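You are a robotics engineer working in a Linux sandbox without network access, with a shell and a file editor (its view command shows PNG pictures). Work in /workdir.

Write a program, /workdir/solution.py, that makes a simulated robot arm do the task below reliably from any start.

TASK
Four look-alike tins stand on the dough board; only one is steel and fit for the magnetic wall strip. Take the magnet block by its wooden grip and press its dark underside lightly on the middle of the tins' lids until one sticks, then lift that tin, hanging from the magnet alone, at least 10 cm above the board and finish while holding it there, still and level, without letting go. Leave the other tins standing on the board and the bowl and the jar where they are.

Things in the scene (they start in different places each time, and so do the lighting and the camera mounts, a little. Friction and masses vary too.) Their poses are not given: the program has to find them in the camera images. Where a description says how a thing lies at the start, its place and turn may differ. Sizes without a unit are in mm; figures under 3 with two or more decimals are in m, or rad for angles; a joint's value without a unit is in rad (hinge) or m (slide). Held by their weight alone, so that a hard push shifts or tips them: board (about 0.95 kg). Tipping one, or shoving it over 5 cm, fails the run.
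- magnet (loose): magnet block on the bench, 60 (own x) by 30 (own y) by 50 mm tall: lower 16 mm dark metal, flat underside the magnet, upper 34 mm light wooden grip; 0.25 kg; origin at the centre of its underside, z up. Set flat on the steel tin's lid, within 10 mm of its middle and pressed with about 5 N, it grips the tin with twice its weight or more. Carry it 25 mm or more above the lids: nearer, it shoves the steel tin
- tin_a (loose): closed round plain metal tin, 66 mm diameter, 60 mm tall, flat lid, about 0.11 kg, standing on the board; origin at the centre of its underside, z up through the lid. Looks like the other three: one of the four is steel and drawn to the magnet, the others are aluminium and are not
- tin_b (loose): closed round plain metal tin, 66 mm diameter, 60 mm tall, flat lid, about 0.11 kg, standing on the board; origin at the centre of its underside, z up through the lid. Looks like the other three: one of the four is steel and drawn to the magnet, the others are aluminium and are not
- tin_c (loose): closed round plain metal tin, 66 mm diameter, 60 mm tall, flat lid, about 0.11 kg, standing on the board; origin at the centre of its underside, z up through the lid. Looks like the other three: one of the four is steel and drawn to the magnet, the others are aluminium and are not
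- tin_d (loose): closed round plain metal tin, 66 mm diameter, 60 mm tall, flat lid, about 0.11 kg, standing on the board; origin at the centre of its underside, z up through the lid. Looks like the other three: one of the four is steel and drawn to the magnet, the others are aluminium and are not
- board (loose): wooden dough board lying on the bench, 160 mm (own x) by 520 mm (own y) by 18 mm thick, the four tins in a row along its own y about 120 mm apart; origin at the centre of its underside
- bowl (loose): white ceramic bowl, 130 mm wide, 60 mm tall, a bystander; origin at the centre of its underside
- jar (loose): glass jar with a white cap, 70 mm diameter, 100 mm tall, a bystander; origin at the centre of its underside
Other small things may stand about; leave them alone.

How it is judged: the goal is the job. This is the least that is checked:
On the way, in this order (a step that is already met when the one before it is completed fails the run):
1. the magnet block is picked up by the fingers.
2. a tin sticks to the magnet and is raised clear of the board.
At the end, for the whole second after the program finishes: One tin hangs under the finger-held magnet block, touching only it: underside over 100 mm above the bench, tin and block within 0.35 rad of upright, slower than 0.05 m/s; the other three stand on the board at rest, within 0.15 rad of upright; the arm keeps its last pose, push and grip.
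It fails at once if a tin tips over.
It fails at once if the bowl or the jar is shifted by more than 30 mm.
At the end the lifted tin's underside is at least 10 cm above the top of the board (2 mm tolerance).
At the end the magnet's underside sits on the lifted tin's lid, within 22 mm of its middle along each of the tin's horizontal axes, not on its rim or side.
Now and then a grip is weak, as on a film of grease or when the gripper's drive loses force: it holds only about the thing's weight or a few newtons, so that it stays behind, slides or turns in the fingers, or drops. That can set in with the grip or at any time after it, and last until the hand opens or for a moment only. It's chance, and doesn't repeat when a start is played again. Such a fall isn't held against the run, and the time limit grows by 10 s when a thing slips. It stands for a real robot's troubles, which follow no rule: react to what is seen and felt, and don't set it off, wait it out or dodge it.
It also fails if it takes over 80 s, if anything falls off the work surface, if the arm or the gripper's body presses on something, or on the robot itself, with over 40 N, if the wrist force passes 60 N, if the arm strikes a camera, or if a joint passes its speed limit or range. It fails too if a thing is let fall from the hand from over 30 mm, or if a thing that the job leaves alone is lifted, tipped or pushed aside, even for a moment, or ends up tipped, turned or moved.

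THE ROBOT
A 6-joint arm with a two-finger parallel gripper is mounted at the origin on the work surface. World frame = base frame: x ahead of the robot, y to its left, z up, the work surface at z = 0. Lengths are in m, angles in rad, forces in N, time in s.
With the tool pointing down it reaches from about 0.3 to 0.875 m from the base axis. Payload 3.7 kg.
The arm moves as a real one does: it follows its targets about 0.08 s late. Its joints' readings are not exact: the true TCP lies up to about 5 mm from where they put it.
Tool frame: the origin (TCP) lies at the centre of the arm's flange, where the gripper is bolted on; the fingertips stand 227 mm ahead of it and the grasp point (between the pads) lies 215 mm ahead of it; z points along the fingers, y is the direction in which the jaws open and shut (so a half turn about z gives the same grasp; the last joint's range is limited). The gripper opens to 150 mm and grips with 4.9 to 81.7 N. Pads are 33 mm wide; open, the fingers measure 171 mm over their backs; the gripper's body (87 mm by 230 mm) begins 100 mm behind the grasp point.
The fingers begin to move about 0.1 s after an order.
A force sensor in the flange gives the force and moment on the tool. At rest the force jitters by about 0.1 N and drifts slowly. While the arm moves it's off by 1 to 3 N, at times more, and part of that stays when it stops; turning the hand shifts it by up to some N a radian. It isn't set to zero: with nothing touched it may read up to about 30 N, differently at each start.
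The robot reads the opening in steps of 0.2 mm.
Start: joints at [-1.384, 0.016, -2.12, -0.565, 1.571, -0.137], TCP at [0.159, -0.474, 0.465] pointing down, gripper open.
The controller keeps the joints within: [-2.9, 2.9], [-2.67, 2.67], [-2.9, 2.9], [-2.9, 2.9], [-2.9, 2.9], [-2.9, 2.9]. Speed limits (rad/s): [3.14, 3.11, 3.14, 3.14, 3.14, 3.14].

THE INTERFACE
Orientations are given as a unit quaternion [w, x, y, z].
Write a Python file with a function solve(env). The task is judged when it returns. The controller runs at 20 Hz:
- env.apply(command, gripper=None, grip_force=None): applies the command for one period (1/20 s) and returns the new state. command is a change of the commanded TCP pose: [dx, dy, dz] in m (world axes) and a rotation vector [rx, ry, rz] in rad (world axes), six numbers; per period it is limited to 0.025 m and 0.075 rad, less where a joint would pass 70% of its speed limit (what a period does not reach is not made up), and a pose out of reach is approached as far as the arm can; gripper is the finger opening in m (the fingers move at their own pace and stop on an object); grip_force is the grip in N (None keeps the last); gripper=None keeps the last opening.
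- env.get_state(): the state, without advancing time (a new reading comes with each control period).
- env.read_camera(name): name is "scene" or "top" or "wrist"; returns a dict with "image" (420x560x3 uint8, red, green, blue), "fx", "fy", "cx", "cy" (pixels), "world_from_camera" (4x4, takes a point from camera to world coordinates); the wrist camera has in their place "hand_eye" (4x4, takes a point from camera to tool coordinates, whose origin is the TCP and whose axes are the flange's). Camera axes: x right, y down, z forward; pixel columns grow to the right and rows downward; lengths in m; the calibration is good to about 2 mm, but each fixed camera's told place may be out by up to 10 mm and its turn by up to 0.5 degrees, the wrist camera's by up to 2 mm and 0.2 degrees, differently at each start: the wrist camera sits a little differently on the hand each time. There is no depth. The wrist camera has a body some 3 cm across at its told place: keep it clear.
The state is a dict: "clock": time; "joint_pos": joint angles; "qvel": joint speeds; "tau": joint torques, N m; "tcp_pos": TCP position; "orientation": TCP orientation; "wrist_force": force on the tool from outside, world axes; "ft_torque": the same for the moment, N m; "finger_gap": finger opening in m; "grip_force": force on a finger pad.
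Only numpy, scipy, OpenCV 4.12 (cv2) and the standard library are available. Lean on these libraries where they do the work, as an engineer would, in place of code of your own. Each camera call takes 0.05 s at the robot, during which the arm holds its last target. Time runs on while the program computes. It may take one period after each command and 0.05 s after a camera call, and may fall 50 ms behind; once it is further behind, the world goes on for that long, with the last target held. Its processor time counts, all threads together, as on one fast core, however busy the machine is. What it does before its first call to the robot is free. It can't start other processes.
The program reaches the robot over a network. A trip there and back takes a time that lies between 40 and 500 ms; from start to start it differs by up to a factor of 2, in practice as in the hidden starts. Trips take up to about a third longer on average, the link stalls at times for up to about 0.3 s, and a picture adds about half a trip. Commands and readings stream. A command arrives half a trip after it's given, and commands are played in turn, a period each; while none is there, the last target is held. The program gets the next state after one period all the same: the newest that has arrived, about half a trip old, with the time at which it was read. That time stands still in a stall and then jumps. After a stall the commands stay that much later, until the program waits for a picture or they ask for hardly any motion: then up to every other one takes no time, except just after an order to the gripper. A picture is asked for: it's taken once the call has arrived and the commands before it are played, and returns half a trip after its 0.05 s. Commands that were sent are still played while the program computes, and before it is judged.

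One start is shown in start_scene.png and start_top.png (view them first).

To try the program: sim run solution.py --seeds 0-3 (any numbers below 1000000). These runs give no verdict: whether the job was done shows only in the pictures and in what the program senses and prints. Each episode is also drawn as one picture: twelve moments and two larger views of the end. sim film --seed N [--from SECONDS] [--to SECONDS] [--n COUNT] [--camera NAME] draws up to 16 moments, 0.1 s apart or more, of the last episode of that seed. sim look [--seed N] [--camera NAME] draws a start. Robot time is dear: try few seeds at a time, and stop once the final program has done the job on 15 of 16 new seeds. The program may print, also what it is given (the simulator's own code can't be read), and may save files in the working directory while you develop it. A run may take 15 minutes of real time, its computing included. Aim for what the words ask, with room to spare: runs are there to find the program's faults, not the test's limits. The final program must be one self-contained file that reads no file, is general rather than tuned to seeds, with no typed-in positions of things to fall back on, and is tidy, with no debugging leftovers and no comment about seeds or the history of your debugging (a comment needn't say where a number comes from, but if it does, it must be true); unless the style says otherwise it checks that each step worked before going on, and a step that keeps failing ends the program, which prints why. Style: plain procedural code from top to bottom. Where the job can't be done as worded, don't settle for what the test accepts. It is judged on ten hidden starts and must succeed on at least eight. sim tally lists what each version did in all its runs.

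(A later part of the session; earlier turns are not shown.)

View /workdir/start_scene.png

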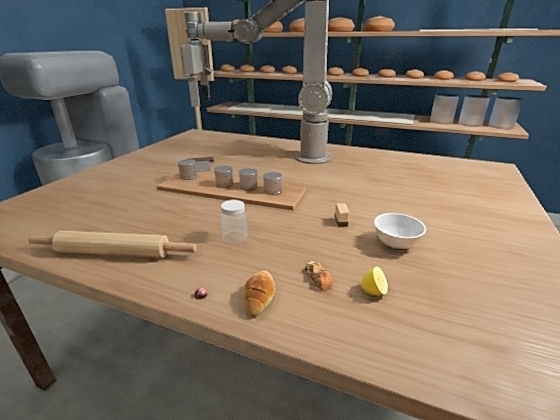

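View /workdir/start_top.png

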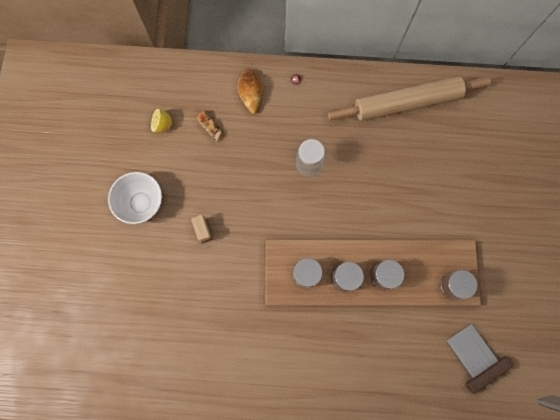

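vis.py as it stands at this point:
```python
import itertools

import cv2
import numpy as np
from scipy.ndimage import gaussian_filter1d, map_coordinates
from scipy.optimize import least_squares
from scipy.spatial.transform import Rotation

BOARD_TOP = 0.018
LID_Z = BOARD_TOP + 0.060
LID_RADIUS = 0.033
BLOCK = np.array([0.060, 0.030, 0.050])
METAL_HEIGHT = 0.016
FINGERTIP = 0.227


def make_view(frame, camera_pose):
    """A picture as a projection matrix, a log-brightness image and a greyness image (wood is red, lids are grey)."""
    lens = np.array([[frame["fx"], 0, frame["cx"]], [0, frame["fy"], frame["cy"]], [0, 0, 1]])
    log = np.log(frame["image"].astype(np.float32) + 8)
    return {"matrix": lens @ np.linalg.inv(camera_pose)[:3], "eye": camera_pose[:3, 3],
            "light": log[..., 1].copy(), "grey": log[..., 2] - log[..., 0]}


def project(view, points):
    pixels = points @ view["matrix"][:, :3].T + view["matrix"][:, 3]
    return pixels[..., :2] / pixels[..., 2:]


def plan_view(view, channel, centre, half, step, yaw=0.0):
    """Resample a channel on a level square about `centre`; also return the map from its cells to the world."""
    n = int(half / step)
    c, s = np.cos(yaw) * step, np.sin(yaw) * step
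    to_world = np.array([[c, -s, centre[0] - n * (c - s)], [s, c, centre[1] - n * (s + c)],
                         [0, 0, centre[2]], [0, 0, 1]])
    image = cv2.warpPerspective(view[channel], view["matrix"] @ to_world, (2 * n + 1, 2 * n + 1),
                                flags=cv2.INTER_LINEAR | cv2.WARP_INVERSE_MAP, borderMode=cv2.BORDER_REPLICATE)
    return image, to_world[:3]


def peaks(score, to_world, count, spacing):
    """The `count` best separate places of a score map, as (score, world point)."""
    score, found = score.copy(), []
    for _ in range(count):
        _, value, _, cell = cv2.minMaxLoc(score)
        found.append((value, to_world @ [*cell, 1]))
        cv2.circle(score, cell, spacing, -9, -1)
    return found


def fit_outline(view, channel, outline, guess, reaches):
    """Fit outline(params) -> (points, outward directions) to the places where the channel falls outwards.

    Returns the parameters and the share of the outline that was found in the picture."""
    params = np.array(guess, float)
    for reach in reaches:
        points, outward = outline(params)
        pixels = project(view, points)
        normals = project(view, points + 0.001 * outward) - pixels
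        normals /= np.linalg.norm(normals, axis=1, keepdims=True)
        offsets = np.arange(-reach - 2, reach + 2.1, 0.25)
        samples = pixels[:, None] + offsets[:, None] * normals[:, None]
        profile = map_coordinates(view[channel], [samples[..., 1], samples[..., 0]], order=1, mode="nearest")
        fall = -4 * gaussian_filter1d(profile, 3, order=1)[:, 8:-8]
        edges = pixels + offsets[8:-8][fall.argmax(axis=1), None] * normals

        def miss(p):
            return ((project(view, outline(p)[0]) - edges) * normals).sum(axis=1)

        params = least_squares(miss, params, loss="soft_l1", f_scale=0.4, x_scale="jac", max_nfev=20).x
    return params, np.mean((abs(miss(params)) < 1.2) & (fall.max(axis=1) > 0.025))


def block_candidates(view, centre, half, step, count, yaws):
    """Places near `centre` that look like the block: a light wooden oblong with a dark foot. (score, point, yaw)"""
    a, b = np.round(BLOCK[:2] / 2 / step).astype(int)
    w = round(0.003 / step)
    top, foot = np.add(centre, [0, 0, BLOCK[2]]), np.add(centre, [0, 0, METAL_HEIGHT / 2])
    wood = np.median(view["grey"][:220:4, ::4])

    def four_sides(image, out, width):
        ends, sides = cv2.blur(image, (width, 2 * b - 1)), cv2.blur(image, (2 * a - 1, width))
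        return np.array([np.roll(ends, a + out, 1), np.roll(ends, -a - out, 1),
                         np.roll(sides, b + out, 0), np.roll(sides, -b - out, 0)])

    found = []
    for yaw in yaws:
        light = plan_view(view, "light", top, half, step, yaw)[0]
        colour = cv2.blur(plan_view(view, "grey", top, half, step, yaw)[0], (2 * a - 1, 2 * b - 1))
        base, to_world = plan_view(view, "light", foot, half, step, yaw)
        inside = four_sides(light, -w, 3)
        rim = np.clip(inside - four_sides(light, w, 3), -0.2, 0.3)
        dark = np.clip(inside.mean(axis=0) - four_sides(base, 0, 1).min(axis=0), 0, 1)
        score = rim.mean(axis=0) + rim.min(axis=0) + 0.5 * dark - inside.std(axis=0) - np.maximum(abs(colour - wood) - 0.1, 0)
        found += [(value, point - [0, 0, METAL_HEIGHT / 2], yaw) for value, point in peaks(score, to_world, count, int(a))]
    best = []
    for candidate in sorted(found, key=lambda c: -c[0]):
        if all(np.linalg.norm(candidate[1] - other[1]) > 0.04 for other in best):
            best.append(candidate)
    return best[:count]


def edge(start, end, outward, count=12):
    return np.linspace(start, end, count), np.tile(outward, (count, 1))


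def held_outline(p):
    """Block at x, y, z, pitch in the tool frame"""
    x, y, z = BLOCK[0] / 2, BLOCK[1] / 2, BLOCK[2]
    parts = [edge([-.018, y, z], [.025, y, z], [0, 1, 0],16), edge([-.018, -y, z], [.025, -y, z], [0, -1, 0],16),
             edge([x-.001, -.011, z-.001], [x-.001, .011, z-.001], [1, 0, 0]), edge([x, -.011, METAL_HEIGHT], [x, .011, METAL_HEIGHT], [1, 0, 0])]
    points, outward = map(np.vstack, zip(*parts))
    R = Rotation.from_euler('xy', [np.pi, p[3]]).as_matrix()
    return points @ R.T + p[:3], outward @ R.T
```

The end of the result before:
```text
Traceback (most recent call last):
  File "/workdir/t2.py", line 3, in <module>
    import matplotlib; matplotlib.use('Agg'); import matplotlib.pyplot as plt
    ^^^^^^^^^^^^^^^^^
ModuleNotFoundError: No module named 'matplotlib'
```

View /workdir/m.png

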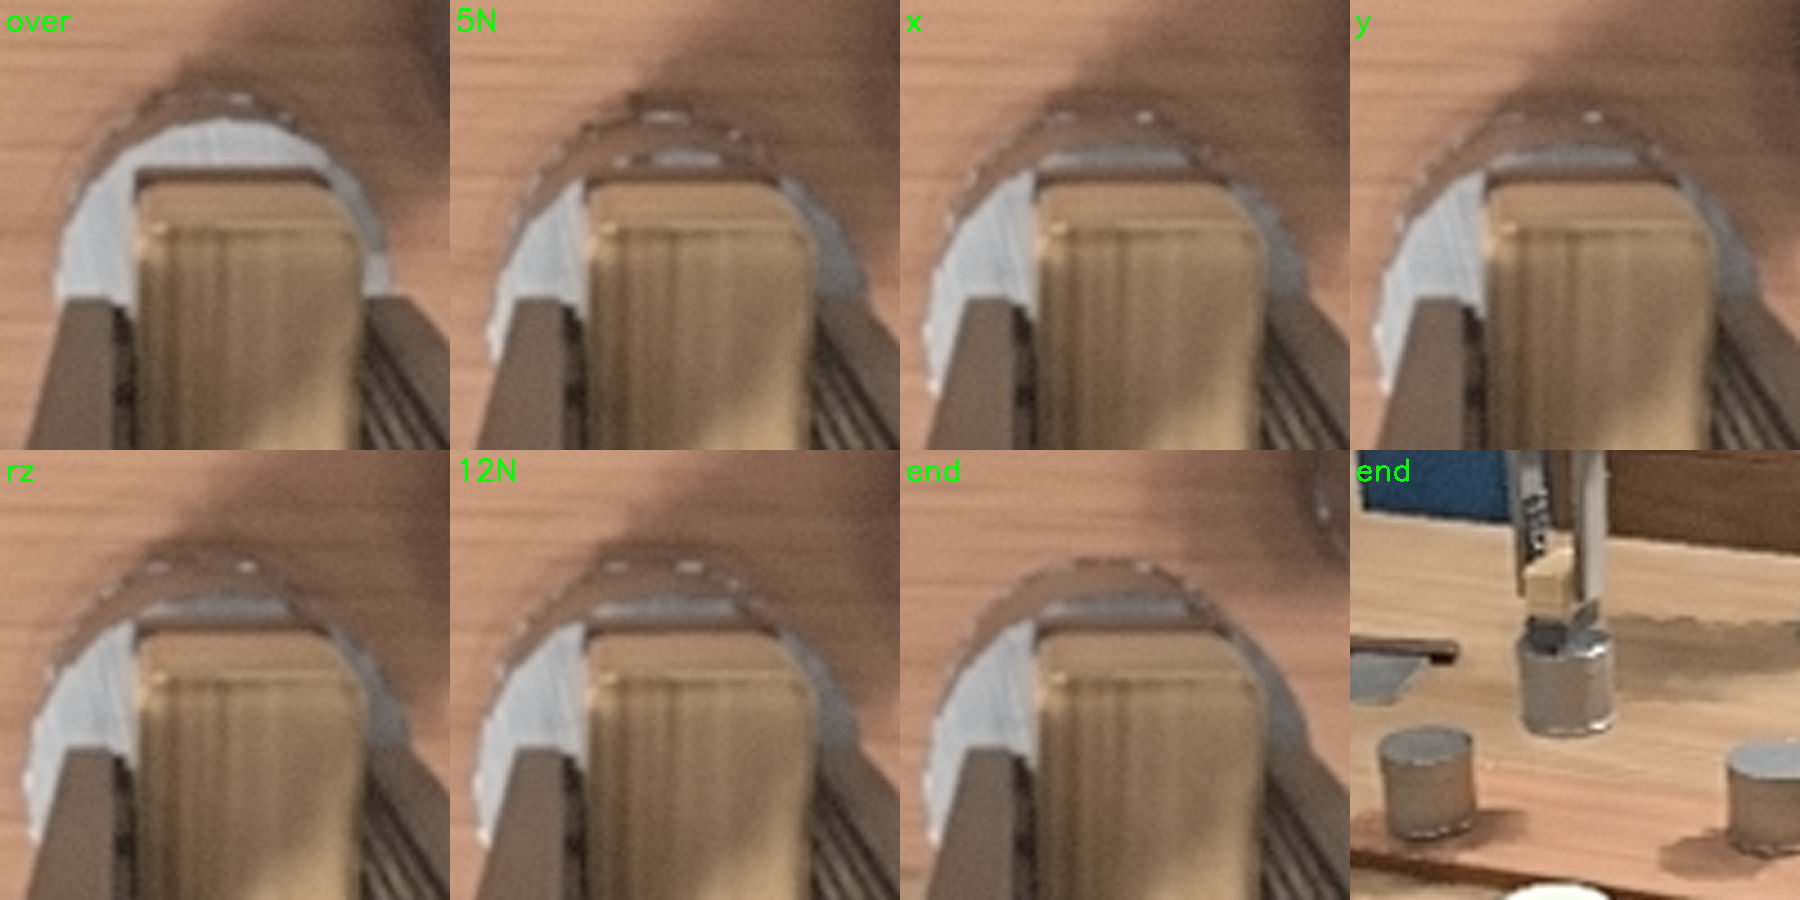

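```bash
cd /workdir; cat > solution.py <<'E'
"""Find the steel tin with the magnet block and hold it up.

The top camera finds the tins and the block roughly, the wrist camera measures them closely. The block is pressed
on one lid after another; after each press the wrist camera tells whether the tin came up with it. A block that
slips in the fingers is put down, or found where it fell, and gripped again.
"""
import itertools

import cv2
import numpy as np
from scipy.ndimage import gaussian_filter1d, map_coordinates
from scipy.optimize import least_squares
from scipy.spatial.transform import Rotation

PERIOD = 0.05
REACH = (0.32, 0.86)
FINGERTIP = 0.227               # ahead of the TCP
PAD_WIDTH = 0.033

BOARD_TOP = 0.018
TIN_HEIGHT = 0.060
LID_Z = BOARD_TOP + TIN_HEIGHT
LID_RADIUS = 0.033
BLOCK = np.array([0.060, 0.030, 0.050])
METAL_HEIGHT = 0.016
SUPPORTS = (0.0, BOARD_TOP, LID_Z)      # heights on which the block can stand

GRIP_HEIGHT = 0.023             # fingertips above the block's underside: on the wood only
GRIP_OPENING = 0.048
GRIP_FORCE = 50.0
PRESS_FORCE = 5.0
CARRY_Z = LID_Z + 0.045         # of the block's underside
STEEL_GAP = 0.006               # the magnet comes to rest this much higher on the steel tin than on the others
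FINAL_CLEARANCE = 0.130         # of the tin above the board
MAX_GRIPS = 5
MAX_PRESSES_PER_TIN = 3


class Failure(Exception):
    """The job cannot go on."""


class Slip(Exception):
    """The block has moved in the fingers or has left them."""


# ---------------------------------------------------------------- motion

def down(yaw):
    """The tool's orientation when it points down with its x axis at `yaw`."""
    return Rotation.from_euler("xz", [np.pi, yaw])


def nearest_half_turn(yaw, reference):
    return reference + (yaw - reference + np.pi / 2) % np.pi - np.pi / 2


def bearing(point):
    return np.arctan2(point[1], point[0])


def start_arm(env):
    """The commanded pose, the newest state and, while the block is held, its underside's place in the tool frame."""
    state = env.get_state()
    x_axis = Rotation.from_quat(state["orientation"], scalar_first=True).apply([1, 0, 0])
    return {"env": env, "state": state, "pos": np.array(state["tcp_pos"]), "yaw": bearing(x_axis), "held": None}


def block_in_fingers(arm):
    return abs(arm["state"]["finger_gap"] - BLOCK[1]) < 0.004


def step(arm, shift=(0, 0, 0), turn=0.0, gripper=None):
    """Command one period."""
    arm["pos"] = arm["pos"] + shift
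    arm["yaw"] += turn
    arm["state"] = arm["env"].apply([*shift, 0, 0, turn], gripper=gripper, grip_force=GRIP_FORCE)
    if arm["held"] is not None and not block_in_fingers(arm):
        raise Slip("the block left the fingers")


def hold(arm, seconds):
    for _ in range(round(seconds / PERIOD)):
        step(arm)


def move(arm, pos, yaw=None, speed=0.4):
    """Move the TCP in a straight line, starting and stopping smoothly."""
    shift = np.asarray(pos) - arm["pos"]
    turn = 0.0 if yaw is None else yaw - arm["yaw"]
    distance = np.linalg.norm(shift)
    seconds = max(1.5 * distance / speed, 1.5 * abs(turn) / 1.2, np.sqrt(6 * distance / 1.0), 0.2)
    phase = np.linspace(0, 1, int(seconds / PERIOD) + 2)
    for share in np.diff(3 * phase ** 2 - 2 * phase ** 3):
        step(arm, share * shift, share * turn)


def move_to_height(arm, z, speed=0.4):
    move(arm, [*arm["pos"][:2], z], speed=speed)


def settle(arm):
    """Wait until the arm stands at its commanded place."""
    for _ in range(50):
        step(arm)
        state = arm["state"]
        if np.linalg.norm(state["tcp_pos"] - arm["pos"]) < 0.003 and np.abs(state["qvel"]).max() < 0.015:
            return
    raise Failure(f"the arm did not reach {arm['pos'].round(3)}")


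def tcp_over(point, in_tool, yaw):
    """The TCP position that brings the tool-frame point `in_tool` to the world point `point`."""
    return np.asarray(point) - down(yaw).apply(in_tool)


def open_fingers(arm, opening):
    arm["held"] = None
    step(arm, gripper=opening)
    for _ in range(50):
        if arm["state"]["finger_gap"] > opening - 0.003:
            return
        step(arm)
    raise Failure("the fingers did not open")


def close_fingers(arm):
    """Close until the fingers have stopped; tell whether they hold the block."""
    step(arm, gripper=0.0)
    for _ in range(40):
        step(arm)
        if arm["state"]["finger_gap"] < 0.02 or arm["state"]["grip_force"] > 0.8 * GRIP_FORCE:
            break
    hold(arm, 0.15)
    return block_in_fingers(arm)


def upward_force(arm):
    return arm["state"]["wrist_force"][2]


def mean_upward_force(arm):
    readings = []
    for _ in range(3):
        step(arm)
        readings.append(upward_force(arm))
    return np.mean(readings)


def lower_until(arm, force, floor, speed):
    """Go down until the upward force reads `force` (True) or the commanded TCP is at height `floor` (False)."""
    clock = None
    while upward_force(arm) < force:
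        if arm["pos"][2] <= floor:
            return False
        fresh = arm["state"]["clock"] != clock      # do not go on blindly while the link stalls
        clock = arm["state"]["clock"]
        step(arm, [0, 0, -min(speed * PERIOD, arm["pos"][2] - floor + 1e-6) * fresh])
    return True


# ---------------------------------------------------------------- pictures

def look(arm, camera):
    """Take a picture: its projection matrix, log brightness and greyness (wood is reddish, the lids are grey)."""
    frame = arm["env"].read_camera(camera)
    arm["state"] = arm["env"].get_state()
    tool = np.eye(4)
    tool[:3, :3] = Rotation.from_quat(arm["state"]["orientation"], scalar_first=True).as_matrix()
    tool[:3, 3] = arm["state"]["tcp_pos"]
    pose = tool @ frame["hand_eye"] if camera == "wrist" else np.asarray(frame["world_from_camera"])
    lens = np.array([[frame["fx"], 0, frame["cx"]], [0, frame["fy"], frame["cy"]], [0, 0, 1]])
    log = np.log(frame["image"].astype(np.float32) + 8)
    return {"matrix": lens @ np.linalg.inv(pose)[:3], "tool": tool,
            "light": log[..., 1].copy(), "grey": log[..., 2] - log[..., 0]}


def wrist_look(arm):
    settle(arm)
    return look(arm, "wrist")


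def in_tool_frame(view):
    """The same picture, with points given in the tool frame."""
    return {**view, "matrix": view["matrix"] @ view["tool"]}


def project(view, points):
    pixels = points @ view["matrix"][:, :3].T + view["matrix"][:, 3]
    return pixels[..., :2] / pixels[..., 2:]


def plan_view(view, channel, centre, half, cell, yaw=0.0):
    """Resample a channel on a level square about `centre`; also return the map from its cells to the world."""
    n = int(half / cell)
    c, s = np.cos(yaw) * cell, np.sin(yaw) * cell
    to_world = np.array([[c, -s, centre[0] - n * (c - s)], [s, c, centre[1] - n * (s + c)],
                         [0, 0, centre[2]], [0, 0, 1]])
    image = cv2.warpPerspective(view[channel], view["matrix"] @ to_world, (2 * n + 1, 2 * n + 1),
                                flags=cv2.INTER_LINEAR | cv2.WARP_INVERSE_MAP, borderMode=cv2.BORDER_REPLICATE)
    return image, to_world[:3]


def peaks(score, to_world, count, spacing):
    """The best separate places of a score map that lie within the arm's reach, as (score, world point)."""
    rows, columns = np.ogrid[:score.shape[0], :score.shape[1]]
    x, y = (to_world[i, 0] * columns + to_world[i, 1] * rows + to_world[i, 2] for i in (0, 1))
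    squared = x * x + y * y
    score = np.where((squared > REACH[0] ** 2) & (squared < REACH[1] ** 2), score, np.float32(-9))
    found = []
    for _ in range(count):
        _, value, _, place = cv2.minMaxLoc(score)
        found.append((value, to_world @ [*place, 1]))
        cv2.circle(score, place, int(spacing), -9, -1)
    return found


def fit_outline(view, channel, outline, guess, reaches):
    """Fit outline(params) -> (points, directions) to the places where the channel falls along those directions.

    Edges are sought within each of `reaches` pixels in turn. Returns the parameters and the share of the outline
    that was found in the picture.
    """
    def miss(params):
        return ((project(view, outline(params)[0]) - edges) * normals).sum(axis=1)

    params = np.array(guess, float)
    for reach in reaches:
        points, directions = outline(params)
        pixels = project(view, points)
        normals = project(view, points + 0.001 * directions) - pixels
        normals /= np.linalg.norm(normals, axis=1, keepdims=True)
        offsets = np.arange(-reach - 2, reach + 2.1, 0.25)
        samples = pixels[:, None] + offsets[:, None] * normals[:, None]
        profiles = map_coordinates(view[channel], [samples[..., 1], samples[..., 0]], order=1, mode="nearest")
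        fall = -4 * gaussian_filter1d(profiles, 3, order=1)[:, 8:-8]
        edges = pixels + offsets[8:-8][fall.argmax(axis=1), None] * normals
        params = least_squares(miss, params, loss="soft_l1", f_scale=0.4, x_scale="jac", max_nfev=20).x
    return params, np.mean((abs(miss(params)) < 1.2) & (fall.max(axis=1) > 0.02))


def straight_edges(*edges):
    """Outline points and directions along edges given as (start, end, direction)."""
    return (np.vstack([np.linspace(start, end, 14) for start, end, _ in edges]),
            np.repeat([direction for _, _, direction in edges], 14, axis=0))


# ---------------------------------------------------------------- the tins

RIM = np.array([[np.cos(a), np.sin(a), 0] for a in np.linspace(0, 2 * np.pi, 90, endpoint=False)])


def lid_candidates(view, centre, half, count):
    """Places that look like a lid, a grey disc with wood all round it, as (score, point)."""
    cell = 0.003
    grey, to_world = plan_view(view, "grey", [*centre[:2], LID_Z], half, cell)
    x, y = np.mgrid[-16:17, -16:17] * cell
    radius = np.hypot(x, y)
    disc, ring = radius < LID_RADIUS - 0.003, abs(radius - LID_RADIUS - 0.008) < 0.005
    contrasts = []
    for side in (x > abs(y), -x > abs(y), y > abs(x), -y > abs(x)):
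        kernel = (disc & side) / (disc & side).sum() - (ring & side) / (ring & side).sum()
        contrasts.append(cv2.filter2D(grey, -1, kernel.astype(np.float32)))
    return peaks(np.min(contrasts, axis=0), to_world, count, 0.06 / cell)


def find_row(view, centre, half):
    """The four lids, in order along their row."""
    best_score, best_row = 0.0, None
    for four in itertools.combinations(lid_candidates(view, centre, half, 7), 4):
        points = np.array([point for _, point in four])
        spread = points[:, :2] - points[:, :2].mean(axis=0)
        along, across = np.linalg.svd(spread)[2] @ spread.T
        gaps = np.diff(np.sort(along))
        scores = [score for score, _ in four]
        in_a_row = abs(across).max() < 0.06 and gaps.min() > 0.04 and gaps.max() < 0.24 and gaps.sum() < 0.49
        if in_a_row and min(scores) > 0.1 and sum(scores) > best_score:
            best_score, best_row = sum(scores), points[np.argsort(along)]
    return best_row


def survey_tins(arm, rough_row):
    """Measure the row with the wrist camera. Returns the lids' centres and the tool yaw that faces the row."""
    centre = rough_row.mean(axis=0)
    yaw = nearest_half_turn(bearing(rough_row[-1] - rough_row[0]) + np.pi / 2, bearing(centre))
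    for distance in (0.38, 0.44):
        move(arm, tcp_over(centre, [0.065, -0.018, distance], yaw), yaw)
        row = find_row(wrist_look(arm), centre, 0.3)
        if row is not None:
            return row, yaw
    raise Failure("the wrist camera does not see four tins in a row")


def clear_of_hand(arm, view, points):
    """Which world points the wrist camera sees past the fingers and the held block."""
    x, y, z = arm["held"]
    block = itertools.product((x - BLOCK[0] / 2, x + BLOCK[0] / 2), (y - BLOCK[1] / 2, y + BLOCK[1] / 2), (z, z - BLOCK[2]))
    fingers = itertools.product((-PAD_WIDTH / 2, PAD_WIDTH / 2), (y - 0.027, y + 0.027), (0.15, FINGERTIP))
    hulls = [cv2.convexHull(project(in_tool_frame(view), np.array(list(corners))).astype(np.float32))
             for corners in (block, fingers)]
    return np.array([all(cv2.pointPolygonTest(hull, tuple(pixel), True) < -4 for hull in hulls)
                     for pixel in project(view, points)])


def fit_lid(arm, view, guess, reaches):
    """Fit a level lid, at the height of `guess`, to the part of its rim that the hand leaves in sight."""
    rim = RIM[clear_of_hand(arm, view, guess + LID_RADIUS * RIM)]
    if len(rim) < 8:
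        return guess, 0.0
    place, share = fit_outline(view, "grey", lambda p: ([*p, guess[2]] + LID_RADIUS * rim, rim), guess[:2], reaches)
    return np.array([*place, guess[2]]), share


def tin_hangs(arm, view):
    """Whether the picture shows a lid right under the middle of the held block."""
    expected = (view["tool"] @ [*arm["held"], 1])[:3] - [0, 0, STEEL_GAP]
    lid, share = fit_lid(arm, view, expected, (5, 3))
    standing_share = fit_lid(arm, view, np.array([*expected[:2], LID_Z]), (5, 3))[1]
    return share > 0.6 and share > standing_share and np.linalg.norm(lid - expected) < 0.006


# ---------------------------------------------------------------- the block

def block_candidates(view, centre, half, cell, yaws, count):
    """Places about `centre` that look like the block, a light wooden oblong with a dark foot: (score, point, yaw)."""
    a, b = np.round(BLOCK[:2] / 2 / cell).astype(int)
    margin = round(0.0035 / cell)
    top, foot = np.add(centre, [0, 0, BLOCK[2]]), np.add(centre, [0, 0, METAL_HEIGHT / 2])
    wood = np.median(plan_view(view, "grey", top, half, 4 * cell)[0])

    def four_sides(image, out, width):
        ends, sides = cv2.blur(image, (width, 2 * b - 1)), cv2.blur(image, (2 * a - 1, width))
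        return np.array([np.roll(ends, a + out, 1), np.roll(ends, -a - out, 1),
                         np.roll(sides, b + out, 0), np.roll(sides, -b - out, 0)])

    found = []
    for yaw in yaws:
        light = plan_view(view, "light", top, half, cell, yaw)[0]
        colour = cv2.blur(plan_view(view, "grey", top, half, cell, yaw)[0], (2 * a - 1, 2 * b - 1))
        base, to_world = plan_view(view, "light", foot, half, cell, yaw)
        inside = four_sides(light, -margin, 3)
        contrast = np.clip(inside - four_sides(light, margin, 3), -0.2, 0.3)
        darkness = np.clip(inside.mean(axis=0) - four_sides(base, 0, 1).min(axis=0), 0, 1)
        score = (contrast.mean(axis=0) + contrast.min(axis=0) + 0.5 * darkness
                 - inside.std(axis=0) - np.maximum(abs(colour - wood) - 0.1, 0))
        found += [(value, np.array([*point[:2], centre[2]]), yaw) for value, point in peaks(score, to_world, count, a)]
    best = []
    for candidate in sorted(found, key=lambda c: -c[0]):
        if all(np.linalg.norm(candidate[1] - other[1]) > 0.04 for other in best):
            best.append(candidate)
    return best[:count]


ALL_YAWS = np.arange(0, np.pi, np.pi / 18)


def standing_outline(params):
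    """The edges of a block at x, y, z, yaw that a camera above it, off to its own +y side, sees best."""
    x, y, z = BLOCK[0] / 2 - 0.0005, BLOCK[1] / 2, BLOCK[2] - 0.001
    points, directions = straight_edges(
        ([x, -0.011, z], [x, 0.011, z], [1, 0, 0]),
        ([-x, -0.011, z], [-x, 0.011, z], [-1, 0, 0]),
        ([-0.025, -y, z], [0.025, -y, z], [0, -1, 0]),
        ([-0.025, y, METAL_HEIGHT], [0.025, y, METAL_HEIGHT], [0, 1, 0]))
    c, s = np.cos(params[3]), np.sin(params[3])
    turn = np.array([[c, s, 0], [-s, c, 0], [0, 0, 1]])
    return points @ turn + params[:3], directions @ turn


def measure_block(arm, point, yaw):
    """Look closely at a supposed block. Returns its underside's centre and its yaw, or None if it is not there."""
    for _ in range(2):
        yaw = nearest_half_turn(yaw, bearing(point))
        move_to_height(arm, max(arm["pos"][2], point[2] + 0.36))
        move(arm, tcp_over([*point[:2], 0], [0.065, 0.06, 0], yaw) + [0, 0, arm["pos"][2]], yaw)
        move_to_height(arm, point[2] + 0.36)
        view = wrist_look(arm)
        fits = []
        for _, place, turn in block_candidates(view, point, 0.08, 0.001, yaw + np.linspace(-0.4, 0.4, 9), 2):
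            fits.append(fit_outline(view, "light", standing_outline, [*place, turn], (4, 3, 2)))
        params, share = max(fits, key=lambda fit: fit[1])
        support = min(SUPPORTS, key=lambda z: abs(z - params[2]))
        print("block", params.round(4), round(share, 2))
        if share > 0.7 and abs(params[2] - support) < 0.02:
            level = fit_outline(view, "light", lambda p: standing_outline([p[0], p[1], support, p[2]]),
                                params[[0, 1, 3]], (3, 2))[0]
            return np.array([*level[:2], support]), level[2]
        if share < 0.4:
            break
        point, yaw = np.array([*params[:2], support]), params[3]
    return None


def guesses_from_top(view, row):
    """Where the top camera sees the block on the bench, best first: (point, yaw)."""
    found = block_candidates(view, [0.3, 0, 0], 0.7, 0.002, ALL_YAWS, 6)
    return [(point, yaw) for _, point, yaw in found if np.linalg.norm(row[:, :2] - point[:2], axis=1).min() > 0.08][:3]


def guesses_from_wrist(arm, near):
    """Where the wrist camera sees the block on the bench, the board or a tin about `near`, best first."""
    move_to_height(arm, 0.45)
    open_fingers(arm, 0.15)
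    move(arm, tcp_over([*near[:2], 0], [0.065, 0.06, 0.45], arm["yaw"]))
    view = wrist_look(arm)
    found = [candidate for support in SUPPORTS
             for candidate in block_candidates(view, [*near[:2], support], 0.17, 0.0015, ALL_YAWS, 2)]
    print([(round(s, 2), p.round(3), round(y, 2)) for s, p, y in found])
    return [(point, yaw) for _, point, yaw in sorted(found, key=lambda c: -c[0])[:3]]


def locate_block(arm, guesses):
    for point, yaw in guesses:
        measured = measure_block(arm, point, yaw)
        if measured is not None:
            return measured
    raise Failure("the magnet block is not seen standing upright anywhere")


def held_place(view, guess):
    """Where the wrist picture shows the underside of the held block, in the tool frame, at the depth of `guess`."""
    x, y, z = BLOCK[0] / 2, BLOCK[1] / 2, BLOCK[2]
    points, directions = straight_edges(
        ([-0.018, y, -z], [0.025, y, -z], [0, 1, 0]),
        ([-0.018, -y, -z], [0.025, -y, -z], [0, -1, 0]),
        ([x, -0.011, -METAL_HEIGHT], [x, 0.011, -METAL_HEIGHT], [1, 0, 0]))
    place, share = fit_outline(in_tool_frame(view), "light", lambda p: (points + [*p, guess[2]], directions),
                               guess[:2], (7, 4, 3))
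    print("held", (place * 1000).round(1), round(share, 2))
    return np.array([*place, guess[2]]), share


def checked_look(arm):
    """A wrist picture, having made sure from it that the block still sits in the fingers as it was gripped."""
    view = wrist_look(arm)
    place, share = held_place(view, arm["held"])
    if share < 0.3 or np.linalg.norm(place - arm["held"]) > 0.0015:
        raise Slip("the block moved in the fingers")
    return view


def grip_block(arm, point, yaw):
    """Take the block by its wooden grip and note where it sits in the fingers."""
    grip = tcp_over(point + [0, 0, GRIP_HEIGHT], [0, 0, FINGERTIP], yaw)
    step(arm, gripper=GRIP_OPENING)
    move(arm, [*grip[:2], arm["pos"][2]], yaw)
    move_to_height(arm, grip[2] + 0.04)
    settle(arm)
    if lower_until(arm, mean_upward_force(arm) + 8, grip[2], 0.04):
        raise Slip("the fingers met something on the way down")
    settle(arm)
    if not close_fingers(arm):
        raise Slip("the fingers did not close on the block")
    view = look(arm, "wrist")
    place, share = held_place(view, [0, 0, view["tool"][2, 3] - point[2]])
    if share < 0.3 or np.linalg.norm(place[:2]) > 0.01:
        raise Slip("the block does not sit squarely in the fingers")
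    arm["held"] = place


def carry(arm, point, yaw, z=CARRY_Z, speed=0.25):
    """Bring the block's underside over `point`, at height `z`."""
    move(arm, tcp_over([*point[:2], z], arm["held"], yaw), yaw, speed)


def put_down(arm, rest, yaw):
    """Stand a block that has slid in the fingers on `rest`, a place that has borne it before."""
    move_to_height(arm, max(arm["pos"][2], CARRY_Z + arm["held"][2]))
    carry(arm, rest, yaw, arm["pos"][2] - arm["held"][2])
    carry(arm, rest, yaw, rest[2] + 0.032, 0.1)
    settle(arm)
    lower_until(arm, mean_upward_force(arm) + 2, rest[2] + arm["held"][2] - 0.004, 0.012)
    hold(arm, 0.3)


# ---------------------------------------------------------------- pressing

def press_down(arm, zero, floor, speed):
    """Go down until the block presses with about PRESS_FORCE, stopping early to allow for the link's delay."""
    touch = zero + 1.5
    while upward_force(arm) < zero + PRESS_FORCE - 0.5:
        if not lower_until(arm, touch, floor, speed):
            raise Slip("the block gave way in the fingers or met no lid")
        hold(arm, 0.3)
        touch, speed = max(upward_force(arm), zero) + 1.0, min(speed, 0.003)


def seat(arm, zero):
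    """Rub the block in a small spiral under a light push, so that the tin slides to the magnet's middle."""
    phase = np.linspace(0, 1, 61)
    spiral = 0.0025 * np.sin(np.pi * phase) * np.exp(6j * np.pi * phase)
    for shift in np.diff(spiral):
        excess = upward_force(arm) - zero - 4.0
        step(arm, [shift.real, shift.imag, np.clip(2e-5 * excess, -1e-4, 5e-5)])
    hold(arm, 0.3)


def press(arm):
    """Press the block on the lid below it. Returns whether it was caught above the lid, as it is on steel."""
    on_lid = LID_Z + arm["held"][2]
    zero = mean_upward_force(arm)
    press_down(arm, zero, on_lid - 0.008, 0.004)
    height = arm["state"]["tcp_pos"][2] - on_lid
    print("press", round(height * 1000, 1), round(upward_force(arm) - zero, 1))
    caught = height > STEEL_GAP / 2
    if caught:
        seat(arm, zero)
        press_down(arm, zero + 1.5, on_lid - 0.008, 0.002)
        print("seated", round((arm["state"]["tcp_pos"][2] - on_lid) * 1000, 1), round(upward_force(arm) - zero, 1))
    return caught


def come_down_on_lid(arm, lid, yaw):
    """Centre the block just above the lid that was last seen at `lid`. Returns the lid's measured centre."""
    for _ in range(3):
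        carry(arm, lid, yaw)
        view = checked_look(arm)
        found, share = fit_lid(arm, view, lid, (12, 5, 3))
        shift = np.linalg.norm(found - lid)
        print("lid", found.round(4), round(shift * 1000, 1), round(share, 2))
        if share > 0.7 and shift < 0.008:
            carry(arm, found, yaw, LID_Z + 0.028)
            carry(arm, found, yaw, LID_Z + 0.014, 0.04)
            settle(arm)
            return found
        if share <= 0.7:
            move(arm, tcp_over(lid, [0.075, 0, arm["pos"][2] - LID_Z], yaw))
            score, found = lid_candidates(wrist_look(arm), lid, 0.055, 1)[0]
            if score < 0.1:
                break
        lid = found
    raise Failure("a tin's lid is not seen where it stood")


def lift_and_check(arm, z):
    """Raise the block's underside gently to height `z`; tell whether a tin hangs from it."""
    move_to_height(arm, z + arm["held"][2], 0.08)
    return tin_hangs(arm, checked_look(arm))


# ---------------------------------------------------------------- the job

def do_job(arm):
    top = look(arm, "top")
    rough_row = find_row(top, [0.3, 0], 0.65)
    if rough_row is None:
        raise Failure("the top camera does not see four tins in a row")
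    guesses = guesses_from_top(top, rough_row)
    lids, row_yaw = survey_tins(arm, rough_row)
    camera_error = lids.mean(axis=0) - rough_row.mean(axis=0)
    rest, rest_yaw = locate_block(arm, [(point + camera_error, yaw) for point, yaw in guesses])

    queue = [0, 1, 2, 3]
    if np.linalg.norm(lids[3] - rest) < np.linalg.norm(lids[0] - rest):
        queue.reverse()
    presses = [0] * 4

    for _ in range(MAX_GRIPS):
        try:
            grip_block(arm, rest, rest_yaw)
            on_a_tin = rest[2] == LID_Z
            if on_a_tin:
                below = int(np.linalg.norm(lids - rest, axis=1).argmin())
                queue = [below] + [tin for tin in queue if tin != below]
            else:
                move_to_height(arm, CARRY_Z + arm["held"][2], 0.15)
                checked_look(arm)

            while queue:
                tin = queue[0]
                if not on_a_tin:
                    lids[tin] = come_down_on_lid(arm, lids[tin], row_yaw)
                    rest, rest_yaw = lids[tin].copy(), row_yaw
                caught = press(arm)
                if lift_and_check(arm, CARRY_Z):
                    if lift_and_check(arm, LID_Z + STEEL_GAP + FINAL_CLEARANCE):
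                        return tin
                    print(f"tin {tin + 1} came off the magnet")
                    caught = True
                presses[tin] += 1
                queue.pop(0)
                if presses[tin] < MAX_PRESSES_PER_TIN:
                    queue.insert(0 if caught else len(queue), tin)
                on_a_tin = False
            raise Failure("none of the tins sticks to the magnet")

        except Slip as slip:
            print(f"{slip}: gripping it again")
            near = arm["state"]["tcp_pos"]
            if arm["held"] is not None and block_in_fingers(arm):
                try:
                    put_down(arm, rest, rest_yaw)
                except Slip as second_slip:
                    print(second_slip)
                near = arm["state"]["tcp_pos"]
            open_fingers(arm, GRIP_OPENING)
            rest, rest_yaw = locate_block(arm, guesses_from_wrist(arm, near))
    raise Failure(f"the block could not be kept in the fingers in {MAX_GRIPS} grips")


def solve(env):
    cv2.setNumThreads(1)
    try:
        tin = do_job(start_arm(env))
        print(f"tin {tin + 1} of the row is steel and hangs from the magnet")
    except Failure as failure:
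        print(f"stopped: {failure}")
E
cat > wrap.py <<'E'

import pickle, time, builtins
_solve = solve
class Rec:
    def __init__(s, env): s.env=env; s.D=[]; s.L=[]; s.hook=None
    def get_state(s): return s.env.get_state()
    def apply(s,c,gripper=None,grip_force=None):
        if s.hook: gripper,grip_force=s.hook(s,c,gripper,grip_force)
        st=s.env.apply(c,gripper=gripper,grip_force=grip_force); s.L.append((c,gripper,st)); return st
    def read_camera(s,n):
        f=s.env.read_camera(n); s.D.append((n,f,s.env.get_state())); return f
HOOK=None; AFTER=0
def solve(env):
    global print
    r=Rec(env); r.hook=HOOK
    print=lambda *a: builtins.print('%5.1f'%env.get_state()['clock'],*a)
    name='/workdir/r/%d.pkl'%(time.time()*1e6)
    try:
        _solve(r)
        for k in range(AFTER):
            for i in range(20): r.apply([0]*6)
            r.read_camera('wrist')
        r.read_camera('scene')
    finally:
        pickle.dump((r.D,r.L),open(name,'wb')); print(name)
E
mkdir -p r; (cat solution.py wrap.py; echo AFTER=8) > dev.py; sim run dev.py --seeds 1-4
```

```text
seed 1: ran (55.97 s, 0.65 s of it while the program computed)
  peaks (forces smoothed over 0.04 s; joint_speed as a share of its limit): {'wrist_N': 9.02, 'joint_speed': 0.31}
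  printed:
      7.2 block [0.3998 0.4439 0.0012 0.471 ] 0.77
     11.3 held [ 0.6 -2.8] 0.74
     13.1 held [ 0.3 -2.6] 0.67
     15.5 held [ 0.4 -2.7] 0.67
     15.5 lid [0.549  0.1881 0.078 ] 1.9 0.97
     21.2 press -0.4 7.4
     22.6 held [ 0.4 -2.5] 0.69
     24.1 held [ 0.4 -2.7] 0.64
     24.1 lid [0.517  0.0755 0.078 ] 1.8 0.97
     29.9 press -0.4 10.8
     31.4 held [ 0.4 -2.4] 0.71
     32.9 held [ 0.4 -2.5] 0.69
     32.9 lid [ 0.5231 -0.0787  0.078 ] 2.4 0.97
     37.1 press 6.5 6.4
     40.4 seated 6.1 6.2
     41.8 held [ 0.4 -2.7] 0.64
     44.0 held [ 0.4 -2.4] 0.69
     44.0 tin 3 of the row is steel and hangs from the magnet
     54.6 /workdir/r/1799214440560532.pkl
seed 2: stopped at 80.00 s: out of time (80.0 s, 0.66 s of it while the program computed)
  peaks (forces smoothed over 0.04 s; joint_speed as a share of its limit): {'wrist_N': 9.84, 'joint_speed': 0.29}
  printed:
      7.0 block [ 5.409e-01  3.103e-01 -4.000e-04  5.163e-01] 0.91
     11.3 held [ 0.5 -1.2] 0.64
     13.2 held [ 0.4 -1.1] 0.64
     16.3 held [ 0.1 -0.3] 0.71
     16.3 lid [ 0.5684 -0.0928  0.078 ] 1.3 0.94
     20.8 press 6.3 7.6
     24.1 seated 6.3 7.0
     25.5 held [ 0.  -0.5] 0.62
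     26.2 held [ 0.1 -0.5] 0.62
     26.2 lid [ 0.5635 -0.092   0.078 ] 5.0 0.94
     30.6 press 6.2 8.3
     33.9 seated 6.2 7.5
     35.5 held [ 0.  -0.6] 0.67
     38.0 held [ 0.1 -0.2] 0.67
     38.0 tin 4 came off the magnet
     39.5 held [ 0.  -0.6] 0.67
     39.5 lid [ 0.5535 -0.084   0.078 ] 12.8 0.52
     42.1 held [ 0.1 -0.3] 0.6
     42.1 lid [ 0.5539 -0.0738  0.078 ] 4.1 0.97
     46.6 press 6.2 9.0
     49.9 seated 6.3 6.8
     51.4 held [ 0.1 -0.4] 0.62
     52.9 held [ 0.1 -0.7] 0.64
     52.9 lid [ 0.4757 -0.1403  0.078 ] 0.8 0.9
     58.7 press -0.2 11.7
     60.3 held [ 0.1 -0.7] 0.62
     61.8 held [ 0.1 -0.5] 0.64
     61.8 lid [ 0.4349 -0.2411  0.078 ] 3.0 0.9
     67.5 press -0.2 11.4
     69.1 held [ 0.1 -0.2] 0.64
     70.7 held [ 0.1 -0.3] 0.64
     70.7 lid [ 0.3121 -0.3115  0.078 ] 1.8 0.81
     76.4 press -0.2 12.2
     78.0 held [ 0.1 -0.5] 0.6
seed 3: ran (55.12 s, 0.75 s of it while the program computed)
  peaks (forces smoothed over 0.04 s; joint_speed as a share of its limit): {'wrist_N': 6.92, 'joint_speed': 0.3}
  printed:
      7.2 block [0.5197 0.3061 0.0022 0.2228] 0.68
      8.6 block [ 0.5202  0.3047 -0.0034  0.2212] 0.8
     13.3 held [ 0.1 -1.5] 0.67
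     14.0 the block left the fingers: gripping it again
     18.6 [(0.86, array([0.519, 0.308, 0.   ]), np.float64(0.17)), (0.58, array([0.349, 0.419, 0.   ]), np.float64(1.75)), (0.67, array([0.519, 0.311, 0.018]), np.float64(0.17)), (0.62, array([0.7  , 0.223, 0.018]), np.float64(0.35)), (0.61, array([0.424, 0.448, 0.078]), np.float64(1.57)), (0.6, array([0.565, 0.444, 0.078]), np.float64(1.05))]
     20.8 block [ 0.5199  0.3073 -0.0016  0.2066] 0.8
     25.5 held [ 0.1 -1.5] 0.64
     27.6 held [ 0.1 -1.5] 0.57
     30.0 held [-0.  -1.3] 0.52
     30.0 lid [0.5051 0.0604 0.078 ] 2.7 0.9
     34.0 press 6.7 7.1
     37.3 seated 6.4 8.6
     38.9 held [-0.1 -1.4] 0.48
     41.5 held [-0.1 -1.4] 0.5
     41.5 tin 4 of the row is steel and hangs from the magnet
     53.7 /workdir/r/1799214440647051.pkl
seed 4: stopped at 80.00 s: out of time (80.0 s, 0.58 s of it while the program computed)
  peaks (forces smoothed over 0.04 s; joint_speed as a share of its limit): {'wrist_N': 12.19, 'joint_speed': 0.32}
  printed:
      7.3 block [ 0.4658  0.2752 -0.0116 -0.3032] 1.0
     11.9 held [ 0.5 -0.4] 0.6
     14.1 held [ 0.3 -0.4] 0.57
     16.1 held [ 0.2 -0.1] 0.52
     16.1 lid [0.6298 0.1841 0.078 ] 2.8 0.94
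     22.0 press -0.4 9.9
     23.7 held [ 0.3 -0.1] 0.55
     25.5 held [ 0.3 -0.1] 0.6
     25.5 lid [0.6053 0.0495 0.078 ] 2.4 0.97
     29.9 press 6.5 6.5
     33.2 seated 6.2 7.6
     35.1 held [ 0.3 -0.4] 0.6
     35.9 held [ 0.3 -0.2] 0.57
     35.9 lid [0.6002 0.0523 0.078 ] 5.8 0.87
     40.2 press 6.3 7.5
     44.2 seated 6.3 7.6
     45.9 held [ 0.2 -0.3] 0.6
     46.5 held [ 0.2 -0.3] 0.55
     46.5 lid [0.5952 0.0551 0.078 ] 5.7 0.87
     50.9 press 6.2 9.1
     55.7 seated 6.1 9.9
     57.4 held [ 0.2 -0.3] 0.55
     59.2 held [ 0.4 -0.1] 0.5
     59.2 lid [ 0.495  -0.0751  0.078 ] 11.6 0.84
     60.4 held [ 0.3 -0.5] 0.5
     60.4 lid [ 0.4947 -0.0755  0.078 ] 0.5 0.91
     66.2 press -0.2 11.5
     68.0 held [ 0.3 -0.7] 0.45
     69.7 held [0.3 0.2] 0.55
     69.7 lid [ 0.4388 -0.1763  0.078 ] 3.8 0.9
     76.0 press -0.1 13.5
     77.8 held [ 0.3 -1.2] 0.57
seed 1 drawn, picture: /workdir/pics/film_10_1.png
seed 2 drawn, picture: /workdir/pics/film_10_2.png
seed 3 drawn, picture: /workdir/pics/film_10_3.png
seed 4 drawn, picture: /workdir/pics/film_10_4.png
4 run
```

View /workdir/pics/film_10_2.png

```bash
cd /workdir; ls -la r; cat > zoom.py <<'E'
import sys,subprocess,cv2,numpy as np
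seed,cam=sys.argv[1:3]; x0,y0,x1,y1=map(int,sys.argv[3].split(',')); ims=[]
for t in sys.argv[4:]:
    f=subprocess.run(f'sim film --seed {seed} --from {t} --to {float(t)+.1} --n 1 --camera {cam}',shell=True,capture_output=True,text=True).stdout.split()[-1]
    im=cv2.imread(f)[y0:y1,x0:x1]; k=300/im.shape[1]; im=cv2.resize(im,None,fx=k,fy=k,interpolation=cv2.INTER_CUBIC); cv2.putText(im,t,(3,20),0,.7,(0,255,0),2); ims.append(im)
while len(ims)%6: ims.append(ims[0]*0)
cv2.imwrite('m.png',np.vstack([np.hstack(ims[i:i+6]) for i in range(0,len(ims),6)]))
E
python3 zoom.py 4 scene 250,140,370,270 33.2 33.6 33.8 34.0 34.2 34.4 34.6 35.0 44.6 45.0 45.4 45.8; cp m.png m2.png; python3 zoom.py 2 scene 190,120,310,250 24.1 24.5 24.8 25.1 25.4 35.4 36 36.5 37 37.5 38 39
```

View /workdir/m.png

View /workdir/m2.png

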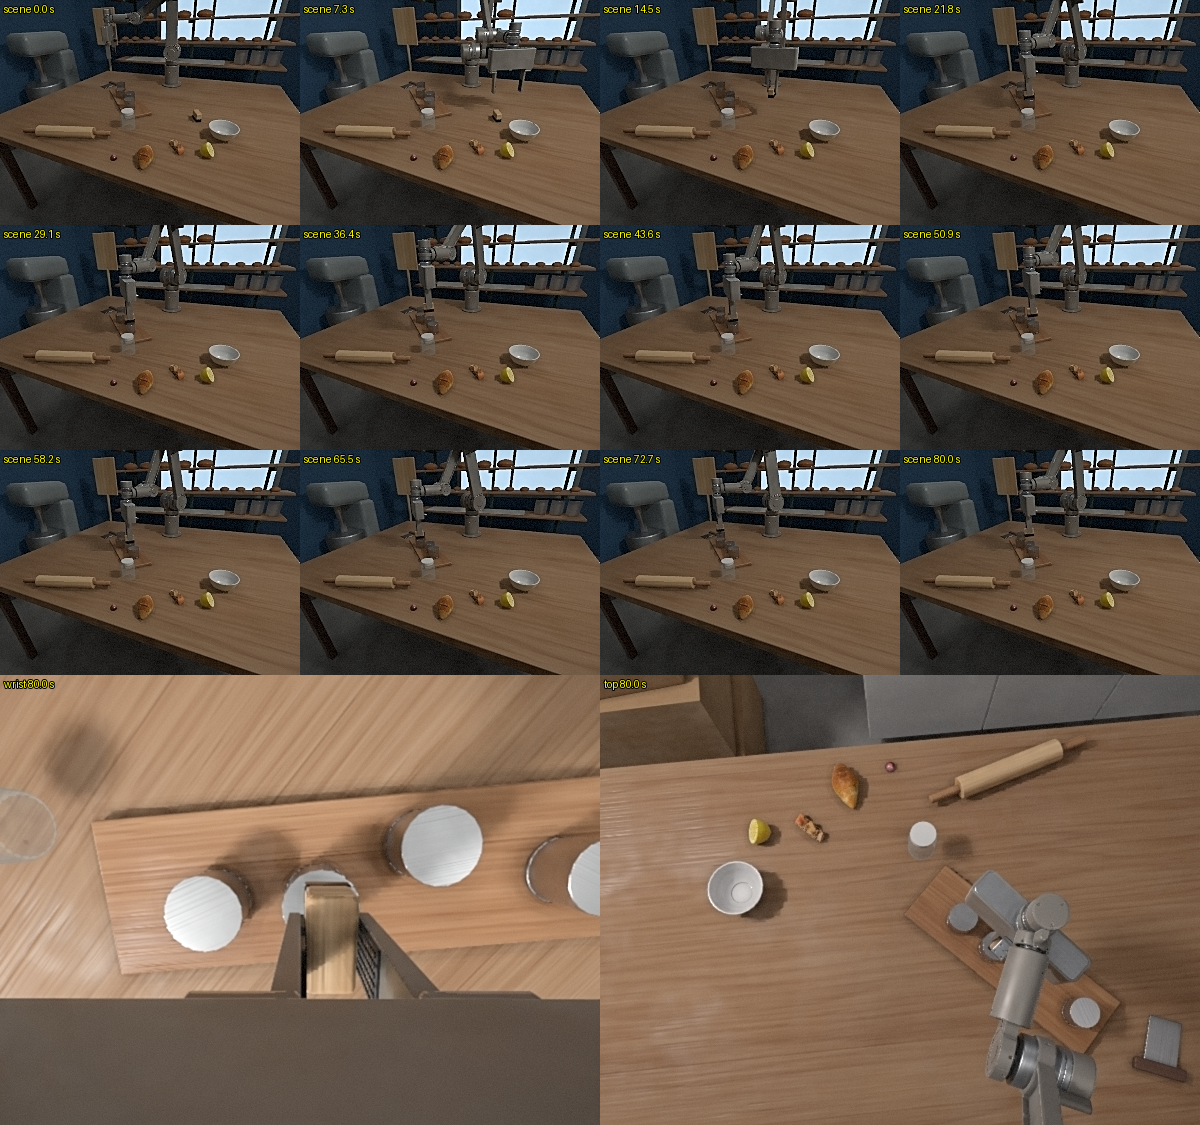

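```text
total 57820
drwxr-xr-x 2 agent agent     4096 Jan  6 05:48 .
drwxr-xr-x 6 agent agent     4096 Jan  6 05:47 ..
-rw-r--r-- 1 agent agent 15378797 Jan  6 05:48 1799214440560532.pkl
-rw-r--r-- 1 agent agent 14956156 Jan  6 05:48 1799214440560646.pkl
-rw-r--r-- 1 agent agent 15328779 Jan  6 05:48 1799214440647051.pkl
-rw-r--r-- 1 agent agent 13528995 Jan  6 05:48 1799214440743636.pkl
```

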